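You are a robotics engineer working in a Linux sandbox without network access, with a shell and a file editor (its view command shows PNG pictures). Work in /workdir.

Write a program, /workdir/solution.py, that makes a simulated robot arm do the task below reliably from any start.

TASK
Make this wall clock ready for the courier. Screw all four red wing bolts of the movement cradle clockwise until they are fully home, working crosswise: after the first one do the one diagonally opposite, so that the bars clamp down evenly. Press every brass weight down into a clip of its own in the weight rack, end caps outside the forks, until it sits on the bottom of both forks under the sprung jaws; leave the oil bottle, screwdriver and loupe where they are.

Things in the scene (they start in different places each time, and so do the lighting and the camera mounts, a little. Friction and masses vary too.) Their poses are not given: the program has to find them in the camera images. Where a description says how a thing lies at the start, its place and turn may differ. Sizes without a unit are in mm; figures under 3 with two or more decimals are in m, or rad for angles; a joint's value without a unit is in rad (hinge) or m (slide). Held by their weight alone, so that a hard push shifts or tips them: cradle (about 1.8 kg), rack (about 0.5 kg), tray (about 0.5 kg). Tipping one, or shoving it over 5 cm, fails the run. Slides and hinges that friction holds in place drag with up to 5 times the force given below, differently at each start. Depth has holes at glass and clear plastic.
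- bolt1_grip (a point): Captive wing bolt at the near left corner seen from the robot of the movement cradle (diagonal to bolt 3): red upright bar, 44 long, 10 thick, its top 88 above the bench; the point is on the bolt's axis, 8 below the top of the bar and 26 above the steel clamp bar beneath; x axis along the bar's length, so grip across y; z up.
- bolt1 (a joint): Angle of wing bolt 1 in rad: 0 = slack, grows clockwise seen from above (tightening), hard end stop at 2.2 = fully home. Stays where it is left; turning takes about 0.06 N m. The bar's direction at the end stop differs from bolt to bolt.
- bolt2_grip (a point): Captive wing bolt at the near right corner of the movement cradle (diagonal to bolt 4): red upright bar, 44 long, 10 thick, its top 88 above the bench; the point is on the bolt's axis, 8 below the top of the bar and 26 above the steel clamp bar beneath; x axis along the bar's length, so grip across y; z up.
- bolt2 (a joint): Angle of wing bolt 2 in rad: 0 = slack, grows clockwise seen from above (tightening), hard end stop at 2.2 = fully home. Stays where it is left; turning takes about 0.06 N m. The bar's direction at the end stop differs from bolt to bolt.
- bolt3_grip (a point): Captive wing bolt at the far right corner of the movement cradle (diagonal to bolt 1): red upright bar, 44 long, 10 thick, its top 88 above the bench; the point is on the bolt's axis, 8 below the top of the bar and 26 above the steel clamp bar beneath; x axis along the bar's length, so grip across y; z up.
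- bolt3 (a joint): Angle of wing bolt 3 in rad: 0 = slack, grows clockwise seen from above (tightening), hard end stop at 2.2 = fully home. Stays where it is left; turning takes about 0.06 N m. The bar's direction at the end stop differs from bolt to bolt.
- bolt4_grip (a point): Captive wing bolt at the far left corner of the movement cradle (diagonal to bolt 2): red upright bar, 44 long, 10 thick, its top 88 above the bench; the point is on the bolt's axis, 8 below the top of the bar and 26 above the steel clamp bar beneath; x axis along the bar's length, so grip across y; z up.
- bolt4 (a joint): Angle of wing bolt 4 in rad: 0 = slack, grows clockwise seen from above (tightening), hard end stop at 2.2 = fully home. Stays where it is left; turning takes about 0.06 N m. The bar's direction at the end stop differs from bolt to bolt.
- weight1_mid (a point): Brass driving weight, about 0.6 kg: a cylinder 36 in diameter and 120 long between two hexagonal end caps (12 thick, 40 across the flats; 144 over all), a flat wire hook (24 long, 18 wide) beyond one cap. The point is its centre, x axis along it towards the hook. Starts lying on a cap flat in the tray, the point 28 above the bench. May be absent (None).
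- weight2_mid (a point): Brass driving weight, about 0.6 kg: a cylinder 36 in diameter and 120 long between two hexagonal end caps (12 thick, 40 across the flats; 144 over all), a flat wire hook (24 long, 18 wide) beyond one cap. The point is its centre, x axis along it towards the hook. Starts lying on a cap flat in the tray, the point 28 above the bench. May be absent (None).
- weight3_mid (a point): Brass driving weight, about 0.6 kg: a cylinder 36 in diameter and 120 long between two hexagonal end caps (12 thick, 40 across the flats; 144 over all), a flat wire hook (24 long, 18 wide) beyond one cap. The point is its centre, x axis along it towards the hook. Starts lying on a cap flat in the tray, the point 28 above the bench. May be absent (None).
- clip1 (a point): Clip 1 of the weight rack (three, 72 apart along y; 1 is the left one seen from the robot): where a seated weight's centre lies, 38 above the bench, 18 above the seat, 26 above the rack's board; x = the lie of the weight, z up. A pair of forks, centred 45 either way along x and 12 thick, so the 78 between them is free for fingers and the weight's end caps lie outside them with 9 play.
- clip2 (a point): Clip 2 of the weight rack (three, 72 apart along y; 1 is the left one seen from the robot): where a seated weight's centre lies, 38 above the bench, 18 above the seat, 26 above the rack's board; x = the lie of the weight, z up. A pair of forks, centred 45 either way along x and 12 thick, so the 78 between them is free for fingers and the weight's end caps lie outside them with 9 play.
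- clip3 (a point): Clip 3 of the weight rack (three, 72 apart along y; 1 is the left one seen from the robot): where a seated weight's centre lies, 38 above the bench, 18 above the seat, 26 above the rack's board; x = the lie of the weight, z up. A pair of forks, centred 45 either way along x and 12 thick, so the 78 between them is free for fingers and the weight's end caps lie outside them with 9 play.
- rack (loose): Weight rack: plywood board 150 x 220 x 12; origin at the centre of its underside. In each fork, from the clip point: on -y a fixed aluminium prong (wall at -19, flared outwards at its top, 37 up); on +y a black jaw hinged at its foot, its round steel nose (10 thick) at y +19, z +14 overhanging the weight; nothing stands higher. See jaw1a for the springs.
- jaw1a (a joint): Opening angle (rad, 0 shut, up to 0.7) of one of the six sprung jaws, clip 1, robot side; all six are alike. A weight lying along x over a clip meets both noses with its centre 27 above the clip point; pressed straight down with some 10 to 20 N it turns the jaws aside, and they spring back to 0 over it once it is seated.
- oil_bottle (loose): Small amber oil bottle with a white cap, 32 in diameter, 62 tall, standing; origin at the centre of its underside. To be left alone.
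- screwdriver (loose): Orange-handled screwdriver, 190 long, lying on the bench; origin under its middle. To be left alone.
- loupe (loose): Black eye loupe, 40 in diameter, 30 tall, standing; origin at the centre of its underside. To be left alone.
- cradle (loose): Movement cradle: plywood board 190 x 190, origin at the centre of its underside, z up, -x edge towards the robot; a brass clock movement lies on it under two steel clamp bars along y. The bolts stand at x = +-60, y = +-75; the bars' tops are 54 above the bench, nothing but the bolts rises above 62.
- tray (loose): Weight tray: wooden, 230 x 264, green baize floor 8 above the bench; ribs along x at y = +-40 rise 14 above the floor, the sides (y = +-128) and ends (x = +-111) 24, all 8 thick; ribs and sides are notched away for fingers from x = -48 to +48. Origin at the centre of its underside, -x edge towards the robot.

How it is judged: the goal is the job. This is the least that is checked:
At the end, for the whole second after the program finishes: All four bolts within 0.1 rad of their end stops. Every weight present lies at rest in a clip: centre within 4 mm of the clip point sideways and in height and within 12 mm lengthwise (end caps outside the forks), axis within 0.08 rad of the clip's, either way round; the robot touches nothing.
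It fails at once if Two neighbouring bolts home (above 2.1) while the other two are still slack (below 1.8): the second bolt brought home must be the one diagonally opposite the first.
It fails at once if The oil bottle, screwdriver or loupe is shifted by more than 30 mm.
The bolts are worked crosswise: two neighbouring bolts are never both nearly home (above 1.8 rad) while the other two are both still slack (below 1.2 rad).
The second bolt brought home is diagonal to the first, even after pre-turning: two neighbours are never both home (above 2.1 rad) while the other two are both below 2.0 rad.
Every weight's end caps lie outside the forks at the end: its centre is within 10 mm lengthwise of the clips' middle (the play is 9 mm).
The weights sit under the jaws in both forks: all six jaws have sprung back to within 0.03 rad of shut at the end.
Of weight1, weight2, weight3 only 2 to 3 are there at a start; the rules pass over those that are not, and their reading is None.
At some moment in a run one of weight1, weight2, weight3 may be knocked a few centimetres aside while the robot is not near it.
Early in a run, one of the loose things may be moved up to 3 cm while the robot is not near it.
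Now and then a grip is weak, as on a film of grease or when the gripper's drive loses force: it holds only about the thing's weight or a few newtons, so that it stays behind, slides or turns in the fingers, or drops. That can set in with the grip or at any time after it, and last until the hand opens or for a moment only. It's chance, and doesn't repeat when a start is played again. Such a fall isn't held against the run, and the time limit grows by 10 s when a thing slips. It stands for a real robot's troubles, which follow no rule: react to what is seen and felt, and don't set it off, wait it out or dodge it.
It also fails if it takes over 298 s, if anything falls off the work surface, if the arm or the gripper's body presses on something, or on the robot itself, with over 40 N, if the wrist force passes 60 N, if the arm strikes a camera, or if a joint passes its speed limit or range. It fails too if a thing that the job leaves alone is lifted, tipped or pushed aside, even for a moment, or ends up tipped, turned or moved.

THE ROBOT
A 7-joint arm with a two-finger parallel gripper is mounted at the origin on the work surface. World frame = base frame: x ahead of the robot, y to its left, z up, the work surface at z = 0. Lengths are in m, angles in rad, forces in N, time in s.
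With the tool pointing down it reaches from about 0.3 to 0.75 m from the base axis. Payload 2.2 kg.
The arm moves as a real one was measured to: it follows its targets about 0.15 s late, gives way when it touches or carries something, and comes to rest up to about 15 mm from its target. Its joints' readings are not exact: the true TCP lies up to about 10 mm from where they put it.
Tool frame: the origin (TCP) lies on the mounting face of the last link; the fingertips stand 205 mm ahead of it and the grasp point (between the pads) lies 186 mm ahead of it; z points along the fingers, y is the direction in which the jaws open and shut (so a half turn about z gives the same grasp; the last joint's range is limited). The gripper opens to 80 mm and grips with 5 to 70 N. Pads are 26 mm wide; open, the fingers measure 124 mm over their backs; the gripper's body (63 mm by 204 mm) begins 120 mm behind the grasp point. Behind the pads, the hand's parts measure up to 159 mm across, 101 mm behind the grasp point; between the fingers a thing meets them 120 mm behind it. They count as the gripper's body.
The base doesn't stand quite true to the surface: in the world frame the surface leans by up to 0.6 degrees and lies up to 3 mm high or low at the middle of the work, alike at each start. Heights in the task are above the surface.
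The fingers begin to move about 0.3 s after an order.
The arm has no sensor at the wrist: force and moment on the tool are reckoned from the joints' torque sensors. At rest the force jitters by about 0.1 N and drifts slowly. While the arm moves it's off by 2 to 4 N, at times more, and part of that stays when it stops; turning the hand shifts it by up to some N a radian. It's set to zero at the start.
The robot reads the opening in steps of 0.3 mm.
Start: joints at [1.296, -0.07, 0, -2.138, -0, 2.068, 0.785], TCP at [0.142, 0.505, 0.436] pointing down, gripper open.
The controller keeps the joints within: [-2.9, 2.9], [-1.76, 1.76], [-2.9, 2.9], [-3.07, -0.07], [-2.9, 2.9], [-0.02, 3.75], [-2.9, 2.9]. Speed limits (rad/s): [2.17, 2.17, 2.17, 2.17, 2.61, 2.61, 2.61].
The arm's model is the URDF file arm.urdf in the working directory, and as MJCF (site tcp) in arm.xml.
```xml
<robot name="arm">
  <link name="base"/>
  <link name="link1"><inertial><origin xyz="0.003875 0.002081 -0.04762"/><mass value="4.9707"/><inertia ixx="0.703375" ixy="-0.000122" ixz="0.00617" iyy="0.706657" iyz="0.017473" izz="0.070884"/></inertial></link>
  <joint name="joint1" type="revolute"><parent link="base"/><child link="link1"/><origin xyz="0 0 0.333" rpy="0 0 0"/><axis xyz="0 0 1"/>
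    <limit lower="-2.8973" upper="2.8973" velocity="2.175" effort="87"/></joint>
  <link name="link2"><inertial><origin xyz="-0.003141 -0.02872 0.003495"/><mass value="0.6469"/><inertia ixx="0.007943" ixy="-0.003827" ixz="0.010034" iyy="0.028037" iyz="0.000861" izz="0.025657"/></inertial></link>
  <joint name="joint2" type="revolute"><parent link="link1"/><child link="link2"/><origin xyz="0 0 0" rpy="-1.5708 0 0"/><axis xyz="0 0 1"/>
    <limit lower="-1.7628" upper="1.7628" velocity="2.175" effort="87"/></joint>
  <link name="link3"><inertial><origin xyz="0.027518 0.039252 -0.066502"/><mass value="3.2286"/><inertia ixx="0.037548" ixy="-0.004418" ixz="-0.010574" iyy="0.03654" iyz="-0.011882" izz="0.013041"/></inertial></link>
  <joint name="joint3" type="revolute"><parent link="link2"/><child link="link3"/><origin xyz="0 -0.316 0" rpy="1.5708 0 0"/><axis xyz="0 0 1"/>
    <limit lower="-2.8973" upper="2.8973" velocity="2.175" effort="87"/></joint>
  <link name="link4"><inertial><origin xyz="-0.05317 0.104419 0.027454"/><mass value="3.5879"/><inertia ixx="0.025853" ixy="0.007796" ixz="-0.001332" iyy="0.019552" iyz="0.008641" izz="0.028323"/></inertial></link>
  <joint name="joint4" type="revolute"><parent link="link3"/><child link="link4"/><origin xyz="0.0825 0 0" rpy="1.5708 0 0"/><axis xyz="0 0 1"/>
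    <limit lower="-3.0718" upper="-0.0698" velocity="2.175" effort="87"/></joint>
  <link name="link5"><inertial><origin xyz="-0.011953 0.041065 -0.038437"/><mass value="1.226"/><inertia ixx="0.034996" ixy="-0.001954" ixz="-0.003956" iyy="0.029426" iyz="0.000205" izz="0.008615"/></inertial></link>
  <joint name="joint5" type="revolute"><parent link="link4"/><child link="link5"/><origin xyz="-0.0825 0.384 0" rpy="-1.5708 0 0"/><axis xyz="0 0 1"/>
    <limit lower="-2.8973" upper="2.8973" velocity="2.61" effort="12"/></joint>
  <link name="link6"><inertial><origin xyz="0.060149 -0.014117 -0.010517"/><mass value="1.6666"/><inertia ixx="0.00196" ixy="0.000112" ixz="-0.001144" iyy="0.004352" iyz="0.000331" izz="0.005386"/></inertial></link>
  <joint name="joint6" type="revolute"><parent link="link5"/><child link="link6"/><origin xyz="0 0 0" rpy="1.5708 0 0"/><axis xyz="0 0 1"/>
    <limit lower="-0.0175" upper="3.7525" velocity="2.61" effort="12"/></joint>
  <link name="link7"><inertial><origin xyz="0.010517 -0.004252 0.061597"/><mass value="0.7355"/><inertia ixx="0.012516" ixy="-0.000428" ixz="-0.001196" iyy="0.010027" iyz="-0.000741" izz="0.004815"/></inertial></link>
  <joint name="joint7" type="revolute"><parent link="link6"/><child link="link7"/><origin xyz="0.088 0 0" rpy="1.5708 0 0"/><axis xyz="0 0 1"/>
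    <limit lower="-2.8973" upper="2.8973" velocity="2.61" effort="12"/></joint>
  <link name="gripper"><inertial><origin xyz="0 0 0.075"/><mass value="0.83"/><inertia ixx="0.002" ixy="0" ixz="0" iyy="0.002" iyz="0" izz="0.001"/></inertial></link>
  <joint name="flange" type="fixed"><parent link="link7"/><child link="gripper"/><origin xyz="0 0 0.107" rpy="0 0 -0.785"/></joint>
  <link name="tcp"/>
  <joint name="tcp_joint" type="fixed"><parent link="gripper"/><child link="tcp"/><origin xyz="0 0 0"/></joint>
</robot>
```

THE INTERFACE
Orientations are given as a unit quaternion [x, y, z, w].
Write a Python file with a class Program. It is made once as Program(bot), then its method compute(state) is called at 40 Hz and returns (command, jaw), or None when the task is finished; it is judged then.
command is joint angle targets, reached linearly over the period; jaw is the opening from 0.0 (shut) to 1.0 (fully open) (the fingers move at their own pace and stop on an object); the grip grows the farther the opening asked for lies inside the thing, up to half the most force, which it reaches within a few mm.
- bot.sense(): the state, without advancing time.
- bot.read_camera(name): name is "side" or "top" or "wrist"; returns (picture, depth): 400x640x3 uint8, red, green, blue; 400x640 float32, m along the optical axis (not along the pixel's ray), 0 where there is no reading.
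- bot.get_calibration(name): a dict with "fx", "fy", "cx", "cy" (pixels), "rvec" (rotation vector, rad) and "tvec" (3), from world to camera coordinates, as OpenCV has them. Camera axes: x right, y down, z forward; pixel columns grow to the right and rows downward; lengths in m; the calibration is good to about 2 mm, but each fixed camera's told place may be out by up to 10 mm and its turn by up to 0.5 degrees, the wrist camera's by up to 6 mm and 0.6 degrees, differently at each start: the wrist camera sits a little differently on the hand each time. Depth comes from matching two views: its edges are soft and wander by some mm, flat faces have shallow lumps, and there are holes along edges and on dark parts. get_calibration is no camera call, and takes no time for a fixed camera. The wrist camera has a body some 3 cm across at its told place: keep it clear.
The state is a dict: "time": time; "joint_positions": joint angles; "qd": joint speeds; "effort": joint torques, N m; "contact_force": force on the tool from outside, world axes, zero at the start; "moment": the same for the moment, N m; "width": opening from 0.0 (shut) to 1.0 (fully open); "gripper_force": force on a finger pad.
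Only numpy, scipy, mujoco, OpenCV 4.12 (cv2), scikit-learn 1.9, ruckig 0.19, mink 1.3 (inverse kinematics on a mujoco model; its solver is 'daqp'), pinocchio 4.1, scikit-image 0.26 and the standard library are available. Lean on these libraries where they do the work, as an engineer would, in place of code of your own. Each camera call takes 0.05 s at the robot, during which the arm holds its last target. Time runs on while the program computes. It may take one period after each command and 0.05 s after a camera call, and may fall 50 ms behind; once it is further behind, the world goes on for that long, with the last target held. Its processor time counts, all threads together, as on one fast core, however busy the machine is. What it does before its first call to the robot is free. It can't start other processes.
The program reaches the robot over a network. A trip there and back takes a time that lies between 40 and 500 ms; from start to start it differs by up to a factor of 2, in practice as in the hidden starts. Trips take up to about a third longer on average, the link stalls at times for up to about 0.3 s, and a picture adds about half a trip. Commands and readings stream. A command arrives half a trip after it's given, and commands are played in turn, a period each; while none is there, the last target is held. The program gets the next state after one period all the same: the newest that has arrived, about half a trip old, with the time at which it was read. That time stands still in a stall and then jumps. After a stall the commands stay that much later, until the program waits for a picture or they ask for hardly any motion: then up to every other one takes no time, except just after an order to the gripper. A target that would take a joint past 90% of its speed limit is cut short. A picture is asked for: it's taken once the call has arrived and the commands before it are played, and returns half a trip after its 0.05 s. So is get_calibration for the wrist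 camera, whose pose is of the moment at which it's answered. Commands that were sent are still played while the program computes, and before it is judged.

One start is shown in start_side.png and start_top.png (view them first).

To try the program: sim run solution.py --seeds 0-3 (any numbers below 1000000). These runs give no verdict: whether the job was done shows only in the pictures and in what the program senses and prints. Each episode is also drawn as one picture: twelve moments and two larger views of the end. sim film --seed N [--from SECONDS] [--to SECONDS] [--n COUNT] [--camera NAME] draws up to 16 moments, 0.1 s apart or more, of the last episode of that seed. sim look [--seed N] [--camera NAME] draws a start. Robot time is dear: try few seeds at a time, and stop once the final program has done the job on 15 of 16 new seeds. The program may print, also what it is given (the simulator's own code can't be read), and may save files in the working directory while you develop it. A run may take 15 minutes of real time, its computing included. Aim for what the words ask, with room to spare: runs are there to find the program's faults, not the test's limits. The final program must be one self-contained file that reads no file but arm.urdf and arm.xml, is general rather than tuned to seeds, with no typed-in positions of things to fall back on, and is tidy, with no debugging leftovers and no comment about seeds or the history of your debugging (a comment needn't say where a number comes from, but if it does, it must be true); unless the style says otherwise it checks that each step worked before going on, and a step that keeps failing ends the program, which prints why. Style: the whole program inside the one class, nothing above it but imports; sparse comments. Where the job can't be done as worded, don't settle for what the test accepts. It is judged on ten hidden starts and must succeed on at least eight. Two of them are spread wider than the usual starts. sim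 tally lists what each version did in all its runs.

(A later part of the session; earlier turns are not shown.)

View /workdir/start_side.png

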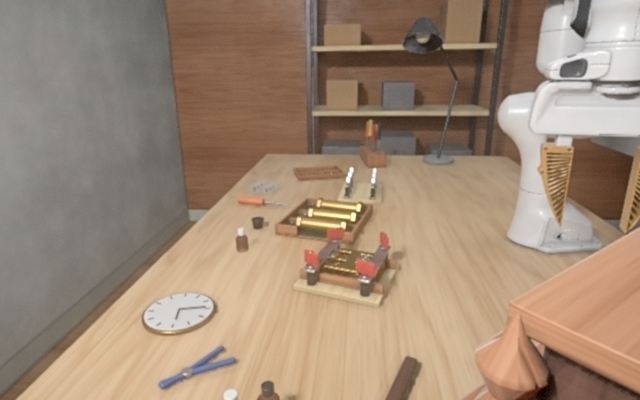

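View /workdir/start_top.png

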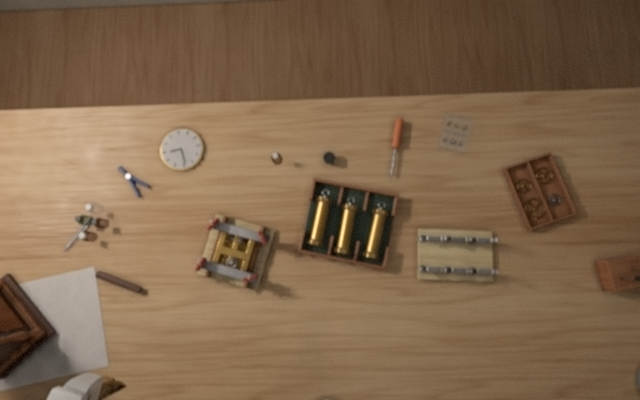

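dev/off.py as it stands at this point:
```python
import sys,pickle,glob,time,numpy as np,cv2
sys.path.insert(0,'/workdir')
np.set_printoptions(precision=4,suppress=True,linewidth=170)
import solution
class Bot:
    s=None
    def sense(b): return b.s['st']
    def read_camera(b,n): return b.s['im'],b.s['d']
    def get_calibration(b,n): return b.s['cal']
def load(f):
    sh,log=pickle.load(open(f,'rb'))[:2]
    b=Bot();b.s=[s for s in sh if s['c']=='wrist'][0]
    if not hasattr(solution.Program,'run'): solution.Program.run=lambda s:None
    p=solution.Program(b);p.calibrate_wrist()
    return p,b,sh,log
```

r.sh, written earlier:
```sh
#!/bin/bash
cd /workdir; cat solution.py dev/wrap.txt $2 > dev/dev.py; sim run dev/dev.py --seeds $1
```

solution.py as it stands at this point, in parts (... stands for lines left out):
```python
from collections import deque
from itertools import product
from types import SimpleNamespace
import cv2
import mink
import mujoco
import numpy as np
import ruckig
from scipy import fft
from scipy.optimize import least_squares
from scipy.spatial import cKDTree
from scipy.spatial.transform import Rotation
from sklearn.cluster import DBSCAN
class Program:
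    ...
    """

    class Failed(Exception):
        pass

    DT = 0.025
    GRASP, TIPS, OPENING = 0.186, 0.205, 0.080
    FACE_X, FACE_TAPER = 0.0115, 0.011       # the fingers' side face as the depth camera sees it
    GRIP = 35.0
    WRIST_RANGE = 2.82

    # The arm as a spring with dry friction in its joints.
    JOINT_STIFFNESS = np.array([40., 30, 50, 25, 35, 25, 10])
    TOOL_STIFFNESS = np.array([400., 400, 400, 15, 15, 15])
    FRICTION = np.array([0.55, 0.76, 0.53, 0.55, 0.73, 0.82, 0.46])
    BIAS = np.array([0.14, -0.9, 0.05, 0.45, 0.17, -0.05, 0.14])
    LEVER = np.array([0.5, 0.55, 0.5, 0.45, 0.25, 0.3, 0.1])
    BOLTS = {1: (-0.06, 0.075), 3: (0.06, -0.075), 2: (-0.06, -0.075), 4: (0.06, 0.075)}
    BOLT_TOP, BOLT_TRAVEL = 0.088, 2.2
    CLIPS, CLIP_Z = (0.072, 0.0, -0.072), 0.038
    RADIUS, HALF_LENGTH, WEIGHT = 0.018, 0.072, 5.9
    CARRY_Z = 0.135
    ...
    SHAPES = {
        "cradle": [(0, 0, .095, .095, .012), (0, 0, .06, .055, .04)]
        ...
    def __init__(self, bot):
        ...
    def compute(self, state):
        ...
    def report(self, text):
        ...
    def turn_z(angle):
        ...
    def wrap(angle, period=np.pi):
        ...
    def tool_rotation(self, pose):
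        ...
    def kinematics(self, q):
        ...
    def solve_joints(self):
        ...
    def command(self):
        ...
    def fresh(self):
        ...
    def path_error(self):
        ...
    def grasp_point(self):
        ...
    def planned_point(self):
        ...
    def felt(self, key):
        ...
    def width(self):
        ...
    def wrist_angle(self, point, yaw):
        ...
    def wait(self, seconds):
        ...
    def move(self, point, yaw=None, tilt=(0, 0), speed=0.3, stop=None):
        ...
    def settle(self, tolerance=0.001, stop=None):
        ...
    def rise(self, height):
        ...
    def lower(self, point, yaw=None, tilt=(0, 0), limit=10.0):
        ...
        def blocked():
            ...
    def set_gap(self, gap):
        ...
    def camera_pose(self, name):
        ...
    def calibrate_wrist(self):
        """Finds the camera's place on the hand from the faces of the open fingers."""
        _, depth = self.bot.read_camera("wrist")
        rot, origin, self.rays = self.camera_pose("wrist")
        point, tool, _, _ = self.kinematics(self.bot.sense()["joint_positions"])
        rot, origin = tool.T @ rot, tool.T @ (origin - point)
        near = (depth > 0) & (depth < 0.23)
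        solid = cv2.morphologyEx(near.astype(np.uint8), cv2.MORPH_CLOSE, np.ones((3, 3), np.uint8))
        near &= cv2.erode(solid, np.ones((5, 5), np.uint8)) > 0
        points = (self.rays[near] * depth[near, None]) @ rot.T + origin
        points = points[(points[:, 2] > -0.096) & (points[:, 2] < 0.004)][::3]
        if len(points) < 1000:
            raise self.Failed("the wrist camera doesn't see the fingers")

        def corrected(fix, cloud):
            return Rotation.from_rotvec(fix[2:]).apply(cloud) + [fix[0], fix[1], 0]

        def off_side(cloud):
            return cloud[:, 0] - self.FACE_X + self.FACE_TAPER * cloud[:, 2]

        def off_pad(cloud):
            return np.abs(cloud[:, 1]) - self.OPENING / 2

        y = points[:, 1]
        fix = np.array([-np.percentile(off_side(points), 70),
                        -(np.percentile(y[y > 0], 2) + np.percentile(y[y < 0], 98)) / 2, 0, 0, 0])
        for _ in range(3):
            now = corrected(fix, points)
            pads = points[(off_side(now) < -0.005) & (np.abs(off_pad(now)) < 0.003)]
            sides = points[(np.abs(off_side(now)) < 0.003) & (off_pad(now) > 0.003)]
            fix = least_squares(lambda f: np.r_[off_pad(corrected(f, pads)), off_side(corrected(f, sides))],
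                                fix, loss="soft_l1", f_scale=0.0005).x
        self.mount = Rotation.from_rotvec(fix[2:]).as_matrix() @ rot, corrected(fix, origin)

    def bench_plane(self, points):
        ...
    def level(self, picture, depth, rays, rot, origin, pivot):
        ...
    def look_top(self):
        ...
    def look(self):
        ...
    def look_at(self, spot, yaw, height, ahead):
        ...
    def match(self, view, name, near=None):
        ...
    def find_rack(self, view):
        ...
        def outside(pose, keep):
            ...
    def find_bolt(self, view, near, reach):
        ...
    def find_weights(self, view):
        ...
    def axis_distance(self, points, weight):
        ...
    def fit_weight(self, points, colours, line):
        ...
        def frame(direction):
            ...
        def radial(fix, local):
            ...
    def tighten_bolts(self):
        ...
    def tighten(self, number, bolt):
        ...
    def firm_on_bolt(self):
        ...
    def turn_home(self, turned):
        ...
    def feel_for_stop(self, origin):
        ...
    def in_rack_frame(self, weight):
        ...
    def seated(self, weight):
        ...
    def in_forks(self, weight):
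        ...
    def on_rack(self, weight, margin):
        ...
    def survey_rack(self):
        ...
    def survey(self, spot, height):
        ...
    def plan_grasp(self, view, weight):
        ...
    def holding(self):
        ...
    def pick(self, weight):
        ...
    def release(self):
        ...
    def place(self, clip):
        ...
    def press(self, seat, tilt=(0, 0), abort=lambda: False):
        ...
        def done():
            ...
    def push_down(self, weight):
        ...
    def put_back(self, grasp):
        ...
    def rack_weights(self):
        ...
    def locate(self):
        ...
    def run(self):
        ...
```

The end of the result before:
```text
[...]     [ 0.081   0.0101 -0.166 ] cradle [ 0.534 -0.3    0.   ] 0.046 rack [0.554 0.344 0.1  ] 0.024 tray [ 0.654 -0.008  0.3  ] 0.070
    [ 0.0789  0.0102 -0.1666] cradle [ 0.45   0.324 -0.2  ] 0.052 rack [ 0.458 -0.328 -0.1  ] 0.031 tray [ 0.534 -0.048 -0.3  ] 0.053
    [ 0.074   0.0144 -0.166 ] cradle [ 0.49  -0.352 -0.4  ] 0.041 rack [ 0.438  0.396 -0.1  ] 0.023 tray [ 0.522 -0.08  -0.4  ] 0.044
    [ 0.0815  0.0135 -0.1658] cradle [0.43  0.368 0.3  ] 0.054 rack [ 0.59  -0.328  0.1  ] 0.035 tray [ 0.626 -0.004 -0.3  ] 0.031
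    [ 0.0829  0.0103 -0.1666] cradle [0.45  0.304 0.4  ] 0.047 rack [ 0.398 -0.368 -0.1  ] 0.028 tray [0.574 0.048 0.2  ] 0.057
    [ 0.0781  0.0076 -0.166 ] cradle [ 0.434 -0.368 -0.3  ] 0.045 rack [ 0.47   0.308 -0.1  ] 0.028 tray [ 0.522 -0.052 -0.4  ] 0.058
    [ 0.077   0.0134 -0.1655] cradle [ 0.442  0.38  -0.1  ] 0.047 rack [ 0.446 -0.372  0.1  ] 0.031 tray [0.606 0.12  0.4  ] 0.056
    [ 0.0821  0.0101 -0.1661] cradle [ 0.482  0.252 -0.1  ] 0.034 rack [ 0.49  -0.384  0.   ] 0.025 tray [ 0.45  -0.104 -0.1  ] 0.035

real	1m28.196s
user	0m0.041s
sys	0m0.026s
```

```bash
cd /workdir; cat > dev/t3.py <<'E'
from off import *
import os
for f in sorted(glob.glob('data/r_*')):
    p,b,sh,log=load(f);v=p.look();rot,o=p.mount;d=b.s['d']
    near=((d>0)&(d<.23)).astype(np.uint8);near=(cv2.erode(cv2.morphologyEx(near,cv2.MORPH_CLOSE,np.ones((3,3),np.uint8)),np.ones((5,5),np.uint8))>0)&(d>0)
    Q=(p.rays[near]*d[near,None])@rot.T+o;k=(Q[:,2]>-.051)&(Q[:,2]<-.006);ap=Q[k,2]+(np.abs(Q[k,1])-.04)/.41
    print(f[-10:],(o*1000).round(1),'hand z %.4f'%v.hand[2],v.lean[:2,2],'apex',np.percentile(ap,[90,95])*1000)
    if len(log)<10: os.remove(f)
E
python dev/t3.py
```

```text
9185878.pk [  80.9   14.4 -166.4] hand z 0.2473 [-0.0123 -0.0022] apex [18.2985 20.9796]
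9978036.pk [  76.7   10.3 -166.6] hand z 0.2523 [-0.0117 -0.0056] apex [21.2561 24.8255]
0104720.pk [  74.3    8.4 -166.2] hand z 0.2502 [-0.0128 -0.0033] apex [20.049  23.2814]
0138746.pk [  82.8    9.8 -166.1] hand z 0.2465 [-0.0112 -0.0034] apex [18.43   20.8002]
0169187.pk [  78.1    9.5 -166.5] hand z 0.2462 [-0.0131 -0.0034] apex [17.691  19.9484]
0392108.pk [  76.3    9.8 -166.4] hand z 0.2421 [-0.0132 -0.0037] apex [14.6152 16.8362]
0392140.pk [  82.1   13.9 -166.4] hand z 0.2513 [-0.011  -0.0049] apex [21.1469 24.0974]
0392236.pk [  82.6    9.6 -166.3] hand z 0.2477 [-0.0109 -0.005 ] apex [18.9137 21.7459]
0392373.pk [  79.7    7.9 -165.7] hand z 0.2451 [-0.0125 -0.0024] apex [16.6744 19.3613]
0403150.pk [  76.8   15.1 -166.9] hand z 0.2437 [-0.0129 -0.0022] apex [15.6682 18.0549]
0403266.pk [  81.4    8.1 -166.1] hand z 0.2452 [-0.0143 -0.0019] apex [17.4495 19.7315]
0403920.pk [  81.7   11.8 -166.3] hand z 0.2446 [-0.0114 -0.0018] apex [16.345  18.9906]
0404165.pk [  75.1   11.7 -166.1] hand z 0.2427 [-0.0112 -0.0031] apex [15.0213 17.7098]
0412770.pk [  81.8    9.2 -166.2] hand z 0.2404 [-0.0098 -0.0038] apex [14.1477 16.1318]
0414018.pk [  80.3   12.3 -165.9] hand z 0.2453 [-0.0146 -0.0054] apex [17.4979 19.9405]
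0414110.pk [  78.     9.7 -166.7] hand z 0.2465 [-0.0138 -0.0025] apex [17.5134 20.0586]
0414741.pk [  76.7   11.  -166. ] hand z 0.2435 [-0.0119 -0.0023] apex [16.3064 18.6179]
0422887.pk [  81.    10.1 -166. ] hand z 0.2488 [-0.0131 -0.0047] apex [19.1473 22.0381]
0424645.pk [  78.9   10.2 -166.6] hand z 0.2397 [-0.0099 -0.0041] apex [13.2139 15.3631]
0426336.pk [  74.    14.4 -166. ] hand z 0.2469 [-0.0116 -0.0028] apex [18.5147 21.4247]
0427730.pk [  81.5   13.5 -165.8] hand z 0.2441 [-0.0105 -0.0024] apex [17.1969 19.5978]
0437356.pk [  82.9   10.3 -166.6] hand z 0.2457 [-0.0136 -0.0029] apex [17.5894 20.0571]
0441204.pk [  78.1    7.6 -166. ] hand z 0.2473 [-0.0126 -0.0054] apex [18.3004 21.0896]
0443357.pk [  77.    13.4 -165.5] hand z 0.2499 [-0.0124 -0.0034] apex [20.0314 22.8946]
0444834.pk [  82.1   10.1 -166.1] hand z 0.2435 [-0.0118 -0.0022] apex [15.855  18.0624]
```

```bash
cd /workdir; python - <<'E'
s=open('solution.py').read()
def R(a,b):
    global s
    assert s.count(a)==1,(a,s.count(a)); s=s.replace(a,b)
R("""        self.mount = Rotation.from_rotvec(fix[2:]).as_matrix() @ rot, corrected(fix, origin)
""","""        # The fingers are wedges: where their backs would meet the pads tells the height.
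        now, rise = corrected(fix, points), 0.0
        apex = now[:, 2] + off_pad(now) / self.WEDGE_SLOPE
        for _ in range(6):
            rise = self.WEDGE_APEX - np.percentile(apex[np.abs(now[:, 2] + rise + 0.0285) < 0.0225], 95)
        self.mount = Rotation.from_rotvec(fix[2:]).as_matrix() @ rot, corrected(fix, origin) + [0, 0, rise]
""")
R("""    FACE_X, FACE_TAPER = 0.0115, 0.011       # the fingers' side face as the depth camera sees it
    GRIP = 35.0
    WRIST_RANGE = 2.82
""","""    GRIP, WRIST_RANGE = 35.0, 2.82

    # The fingers as the depth camera sees them, measured from the grasp point.
    FACE_X, FACE_TAPER = 0.0115, 0.011
    WEDGE_APEX, WEDGE_SLOPE = 0.020, 0.41
""")
R("(points[:, 2] < 0.004)][::3]","(points[:, 2] < 0.004)][::2]")
open('solution.py','w').write(s)
E
python dev/t3.py; time dev/r.sh 4,0,13,18 | cut -c 1-170
```

```text
9185878.pk [  80.9   14.4 -167.6] hand z 0.2460 [-0.0124 -0.0017] apex [17.4431 19.9591]
9978036.pk [  76.7   10.4 -172.3] hand z 0.2466 [-0.0112 -0.0054] apex [16.8385 19.91  ]
0104720.pk [  74.3    8.4 -170.2] hand z 0.2463 [-0.0127 -0.0031] apex [17.2111 19.9515]
0138746.pk [  82.8    9.9 -167.2] hand z 0.2455 [-0.011  -0.0034] apex [17.6144 19.9808]
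0169187.pk [  78.1    9.4 -166.4] hand z 0.2462 [-0.0132 -0.0033] apex [17.7654 20.0244]
seed 4: ran (130.39 s, 2.42 s of it while the program computed)
  peaks (forces smoothed over 0.04 s; joint_speed as a share of its limit): {'wrist_N': 13.75, 'joint_speed': 0.56}
  printed:
     17.1 s     stop 1.9064355257029286 pad 0.54 step 0.40
     19.5 s  bolt 1 is home after 1.91 rad
     32.1 s     stop 1.7612105803217493 pad 0.67 step 0.27
     34.4 s  bolt 3 is home after 1.74 rad
     47.8 s     stop 2.0920795517585784 pad 0.41 step 0.31
     50.6 s  bolt 2 is home after 2.10 rad
     63.0 s     stop 1.7107419143596578 pad 0.39 step 0.13
     67.0 s     stop 1.743656241629056 pad 0.54 step 0.29
     69.2 s  bolt 4 is home after 1.75 rad
     78.3 s    weight [ 0.5074 -0.0177  0.0282] [ 0.9591 -0.2832 -0.0004] 0.1467 grasp [ 0.    -0.     0.006] 0.056 0
     88.2 s    held [-1.4709 -0.1155  7.2494] [ 1.     -0.0031 -0.0012] 0.1489 rack [ 0.6418 -0.3111 -0.1041] 0.065 537
     94.8 s    pressed [0.3144 1.4346 0.1356] 14.3 lead -0.0193
     98.9 s    rack [ 0.642  -0.3117 -0.1069] 0.043 464 0 [ 2.0662 -1.0976  0.17  ] [ 1.      0.0024 -0.0018] 0.1452
     98.9 s  1 of 2 weights seated
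    103.7 s    weight [0.5288 0.0565 0.0281] [ 0.9664 -0.2569  0.0025] 0.1453 grasp [-0.     0.     0.006] 0.056 0
    113.5 s    held [-2.3419 -0.0829  8.8805] [ 1.     -0.0037  0.0016] 0.1487 rack [ 0.6417 -0.3107 -0.1063] 0.068 417
    120.6 s    pressed [ 0.0795  0.5638 -0.3694] 14.3 lead -0.0221
    124.8 s    rack [ 0.6422 -0.3113 -0.1056] 0.052 328 1 [ 1.7689 -1.3853  0.1445] [1.     0.0014 0.0004] 0.1451
    124.8 s    rack [ 0.6422 -0.3113 -0.1056] 0.052 328 0 [ 2.1718 -1.0214  0.2663] [ 1.      0.0075 -0.0016] 0.1449
    124.8 s  2 of 2 weights seated
    127.8 s  done
    data/r_1799220868576.pk
seed 0: ran (141.24 s, 2.19 s of it while the program computed)
  peaks (forces smoothed over 0.04 s; joint_speed as a share of its limit): {'wrist_N': 15.58, 'joint_speed': 0.56}
  printed:
     17.2 s     stop 1.9870526157632518 pad 0.42 step 0.28
     20.2 s  bolt 1 is home after 2.00 rad
     35.0 s     stop 2.019857279901222 pad 0.78 step 0.47
     37.7 s  bolt 3 is home after 2.05 rad
     50.9 s     stop 1.8432110120717382 pad 0.48 step 0.22
     53.8 s  bolt 2 is home after 1.85 rad
     66.9 s     stop 1.8078320960250132 pad 0.60 step 0.44
     69.4 s  bolt 4 is home after 1.82 rad
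     78.8 s    weight [ 0.6528 -0.1479  0.0283] [0.9473 0.3204 0.0021] 0.1458 grasp [-0.    -0.     0.006] 0.056 0
     88.4 s    held [0.1673 0.1948 6.3658] [1.     0.0019 0.0017] 0.1493 rack [ 0.5001 -0.3961  0.0609] 0.067 509
     94.8 s    pressed [-0.813   1.7977  0.9142] 14.0 lead -0.0221
     99.1 s    rack [ 0.4996 -0.3964  0.0589] 0.058 447 0 [-0.9356 -1.156   0.296 ] [1.     0.0023 0.0004] 0.1468
     99.1 s  1 of 2 weights seated
    103.6 s    weight [ 0.593  -0.0171  0.0282] [ 0.9206 -0.3906  0.0009] 0.1483 grasp [ 0.0129 -0.0055  0.013 ] 0.056 52
    111.5 s  that weight isn't seated; trying again
    114.8 s    weight [ 0.5953 -0.02    0.0281] [ 0.9317 -0.3632 -0.0003] 0.1466 grasp [ 0.013  -0.0051  0.006 ] 0.056 33
    124.8 s    held [-15.792    0.0813   8.6937] [ 0.9998  0.0033 -0.0176] 0.1490 rack [ 0.4997 -0.3962  0.0645] 0.071 403
    132.1 s    pressed [-1.2153  1.3977  0.3187] 14.2 lead -0.0188
    136.5 s    rack [ 0.4999 -0.3966  0.0615] 0.044 327 1 [-1.3523 -1.303   0.1879] [ 1.     -0.0017  0.0012] 0.1460
    136.5 s    rack [ 0.4999 -0.3966  0.0615] 0.044 327 0 [-0.8794 -1.0261  0.3682] [1.     0.0004 0.0008] 0.1465
    136.5 s  2 of 2 weights seated
    139.4 s  done
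    data/r_1799221047460.pk
seed 13: ran (153.65 s, 3.25 s of it while the program computed)
  peaks (forces smoothed over 0.04 s; joint_speed as a share of its limit): {'wrist_N': 19.14, 'joint_speed': 0.52}
  printed:
     18.1 s     stop 1.5562796796246237 pad 0.75 step 0.18
     20.8 s  bolt 1 is home after 1.57 rad
     33.9 s     stop 1.9107696091882447 pad 0.74 step 0.58
     36.4 s  bolt 3 is home after 1.90 rad
     50.0 s     stop 1.773595726821152 pad 0.81 step 0.36
     52.7 s  bolt 2 is home after 1.74 rad
     64.4 s     stop 1.713215786768126 pad 0.55 step 0.07
     68.5 s     stop 1.7362142334940895 pad 0.66 step 0.40
     71.0 s  bolt 4 is home after 1.71 rad
     79.8 s    weight [0.6941 0.1861 0.0281] [ 0.9936 -0.1129  0.0001] 0.1466 grasp [-0.     0.     0.006] 0.056 0
     89.1 s    held [-1.8968  0.3662  6.8266] [ 1.     -0.0016 -0.0009] 0.1474 rack [ 0.4601  0.3213 -0.1567] 0.068 546
     95.8 s    pressed [-0.0599 -0.4604 -0.9002] 14.4 lead -0.0287
    100.1 s    rack [ 0.4617  0.3211 -0.1568] 0.051 458 0 [3.726  0.4748 0.0511] [ 1.     -0.0048  0.0041] 0.1452
    100.1 s  1 of 3 weights seated
    105.4 s    weight [0.6722 0.0879 0.028 ] [ 0.9903 -0.1392  0.0004] 0.1464 grasp [-0.     0.     0.006] 0.056 0
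    114.9 s    held [-1.4903  0.2702  6.7773] [ 1.     -0.0021  0.0009] 0.1501 rack [ 0.4602  0.3209 -0.1585] 0.072 397
    121.5 s    pressed [-0.2271 -0.1375 -1.0206] 14.3 lead -0.0226
    125.5 s    rack [ 0.4617  0.3208 -0.1587] 0.047 333 1 [ 2.9463 -0.0689 -0.2342] [1.     0.0024 0.002 ] 0.1472
    125.5 s    rack [ 0.4617  0.3208 -0.1587] 0.047 333 0 [4.773  0.4408 0.0814] [ 1.     -0.0016  0.002 ] 0.1438
    125.5 s  2 of 3 weights seated
    130.4 s    weight [0.6841 0.0042 0.0281] [ 0.9965 -0.084  -0.0023] 0.1456 grasp [ 0.    -0.     0.006] 0.056 0
    140.2 s    held [-2.4322  0.2753  6.8293] [ 1.     -0.0027 -0.0032] 0.1485 rack [ 0.4604  0.3208 -0.1597] 0.071 261
    147.1 s    pressed [ 0.7788  0.3027 -1.1014] 14.6 lead -0.0248
    151.3 s    rack [ 0.4604  0.3204 -0.1568] 0.056 239 2 [5.1255 0.3292 0.1048] [1.     0.0002 0.0013] 0.1433
    151.3 s    rack [ 0.4604  0.3204 -0.1568] 0.056 239 0 [4.8154 0.3215 0.0936] [ 1.     -0.0039  0.0028] 0.1457
    151.3 s    rack [ 0.4604  0.3204 -0.1568] 0.056 239 1 [ 3.5044 -0.1821 -0.0487] [ 1.     -0.0016  0.0013] 0.1459
    151.3 s  3 of 3 weights seated
    151.3 s  done
    data/r_1799221020073.pk
seed 18: ran (145.27 s, 1.95 s of it while the program computed)
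  peaks (forces smoothed over 0.04 s; joint_speed as a share of its limit): {'wrist_N': 15.06, 'joint_speed': 0.5}
  printed:
     20.4 s     stop 2.108696405832429 pad 0.60 step 0.23
     23.1 s  bolt 1 is home after 2.11 rad
     36.6 s     stop 2.142687046840634 pad 1.21 step 0.71
     39.0 s  bolt 3 is home after 2.13 rad
     52.4 s     stop 1.7037151339569467 pad 1.11 step 0.49
     55.0 s  bolt 2 is home after 1.70 rad
     71.3 s     stop 2.219515823199563 pad 0.70 step 0.37
     73.5 s  bolt 4 is home after 2.24 rad
     81.7 s    weight [0.4742 0.0186 0.0277] [ 0.9962 -0.0872  0.0001] 0.1446 grasp [-0.     0.     0.006] 0.05 0
     91.6 s    held [-0.5458 -0.1381  9.202 ] [ 1.      0.0015 -0.0026] 0.1475 rack [0.5365 0.2817 0.0159] 0.059 567
     98.8 s    pressed [-0.2704  0.3654 -1.9598] 14.1 lead -0.0237
    103.3 s    rack [0.5364 0.2813 0.0149] 0.038 425 0 [ 2.7721 -1.0222 -0.3255] [1.     0.0012 0.0002] 0.1448
    103.3 s  1 of 2 weights seated
    108.4 s    weight [ 0.4798 -0.0438  0.0275] [ 0.9908 -0.1355 -0.0021] 0.1463 grasp [ 0.    -0.     0.006] 0.056 0
    116.2 s  that weight isn't seated; trying again
    119.7 s    weight [ 0.482  -0.0453  0.0276] [ 0.9912 -0.1325 -0.0013] 0.1430 grasp [ 0.    -0.     0.006] 0.056 0
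    129.8 s    held [-2.3539 -0.011   9.1818] [ 1.     -0.0024 -0.0031] 0.1484 rack [0.5366 0.281  0.0198] 0.065 417
    136.8 s    pressed [-0.1937  0.3445 -2.1032] 14.4 lead -0.0204
    140.7 s    rack [0.5372 0.2807 0.014 ] 0.049 349 0 [ 2.7339 -0.7201 -0.3743] [ 1.      0.0023 -0.0004] 0.1461
    140.7 s    rack [0.5372 0.2807 0.014 ] 0.049 349 1 [ 2.6905 -0.4222 -0.572 ] [ 1.      0.0005 -0.0005] 0.1446
    140.7 s  2 of 2 weights seated
    143.5 s  done
    data/r_1799220938425.pk
seed 0 drawn, picture: /workdir/pics/film_32_0.png
seed 4 drawn, picture: /workdir/pics/film_32_4.png
seed 13 drawn, picture: /workdir/pics/film_32_13.png
seed 18 drawn, picture: /workdir/pics/film_32_18.png
4 run

real	9m10.195s
user	0m0.051s
sys	0m0.013s
```

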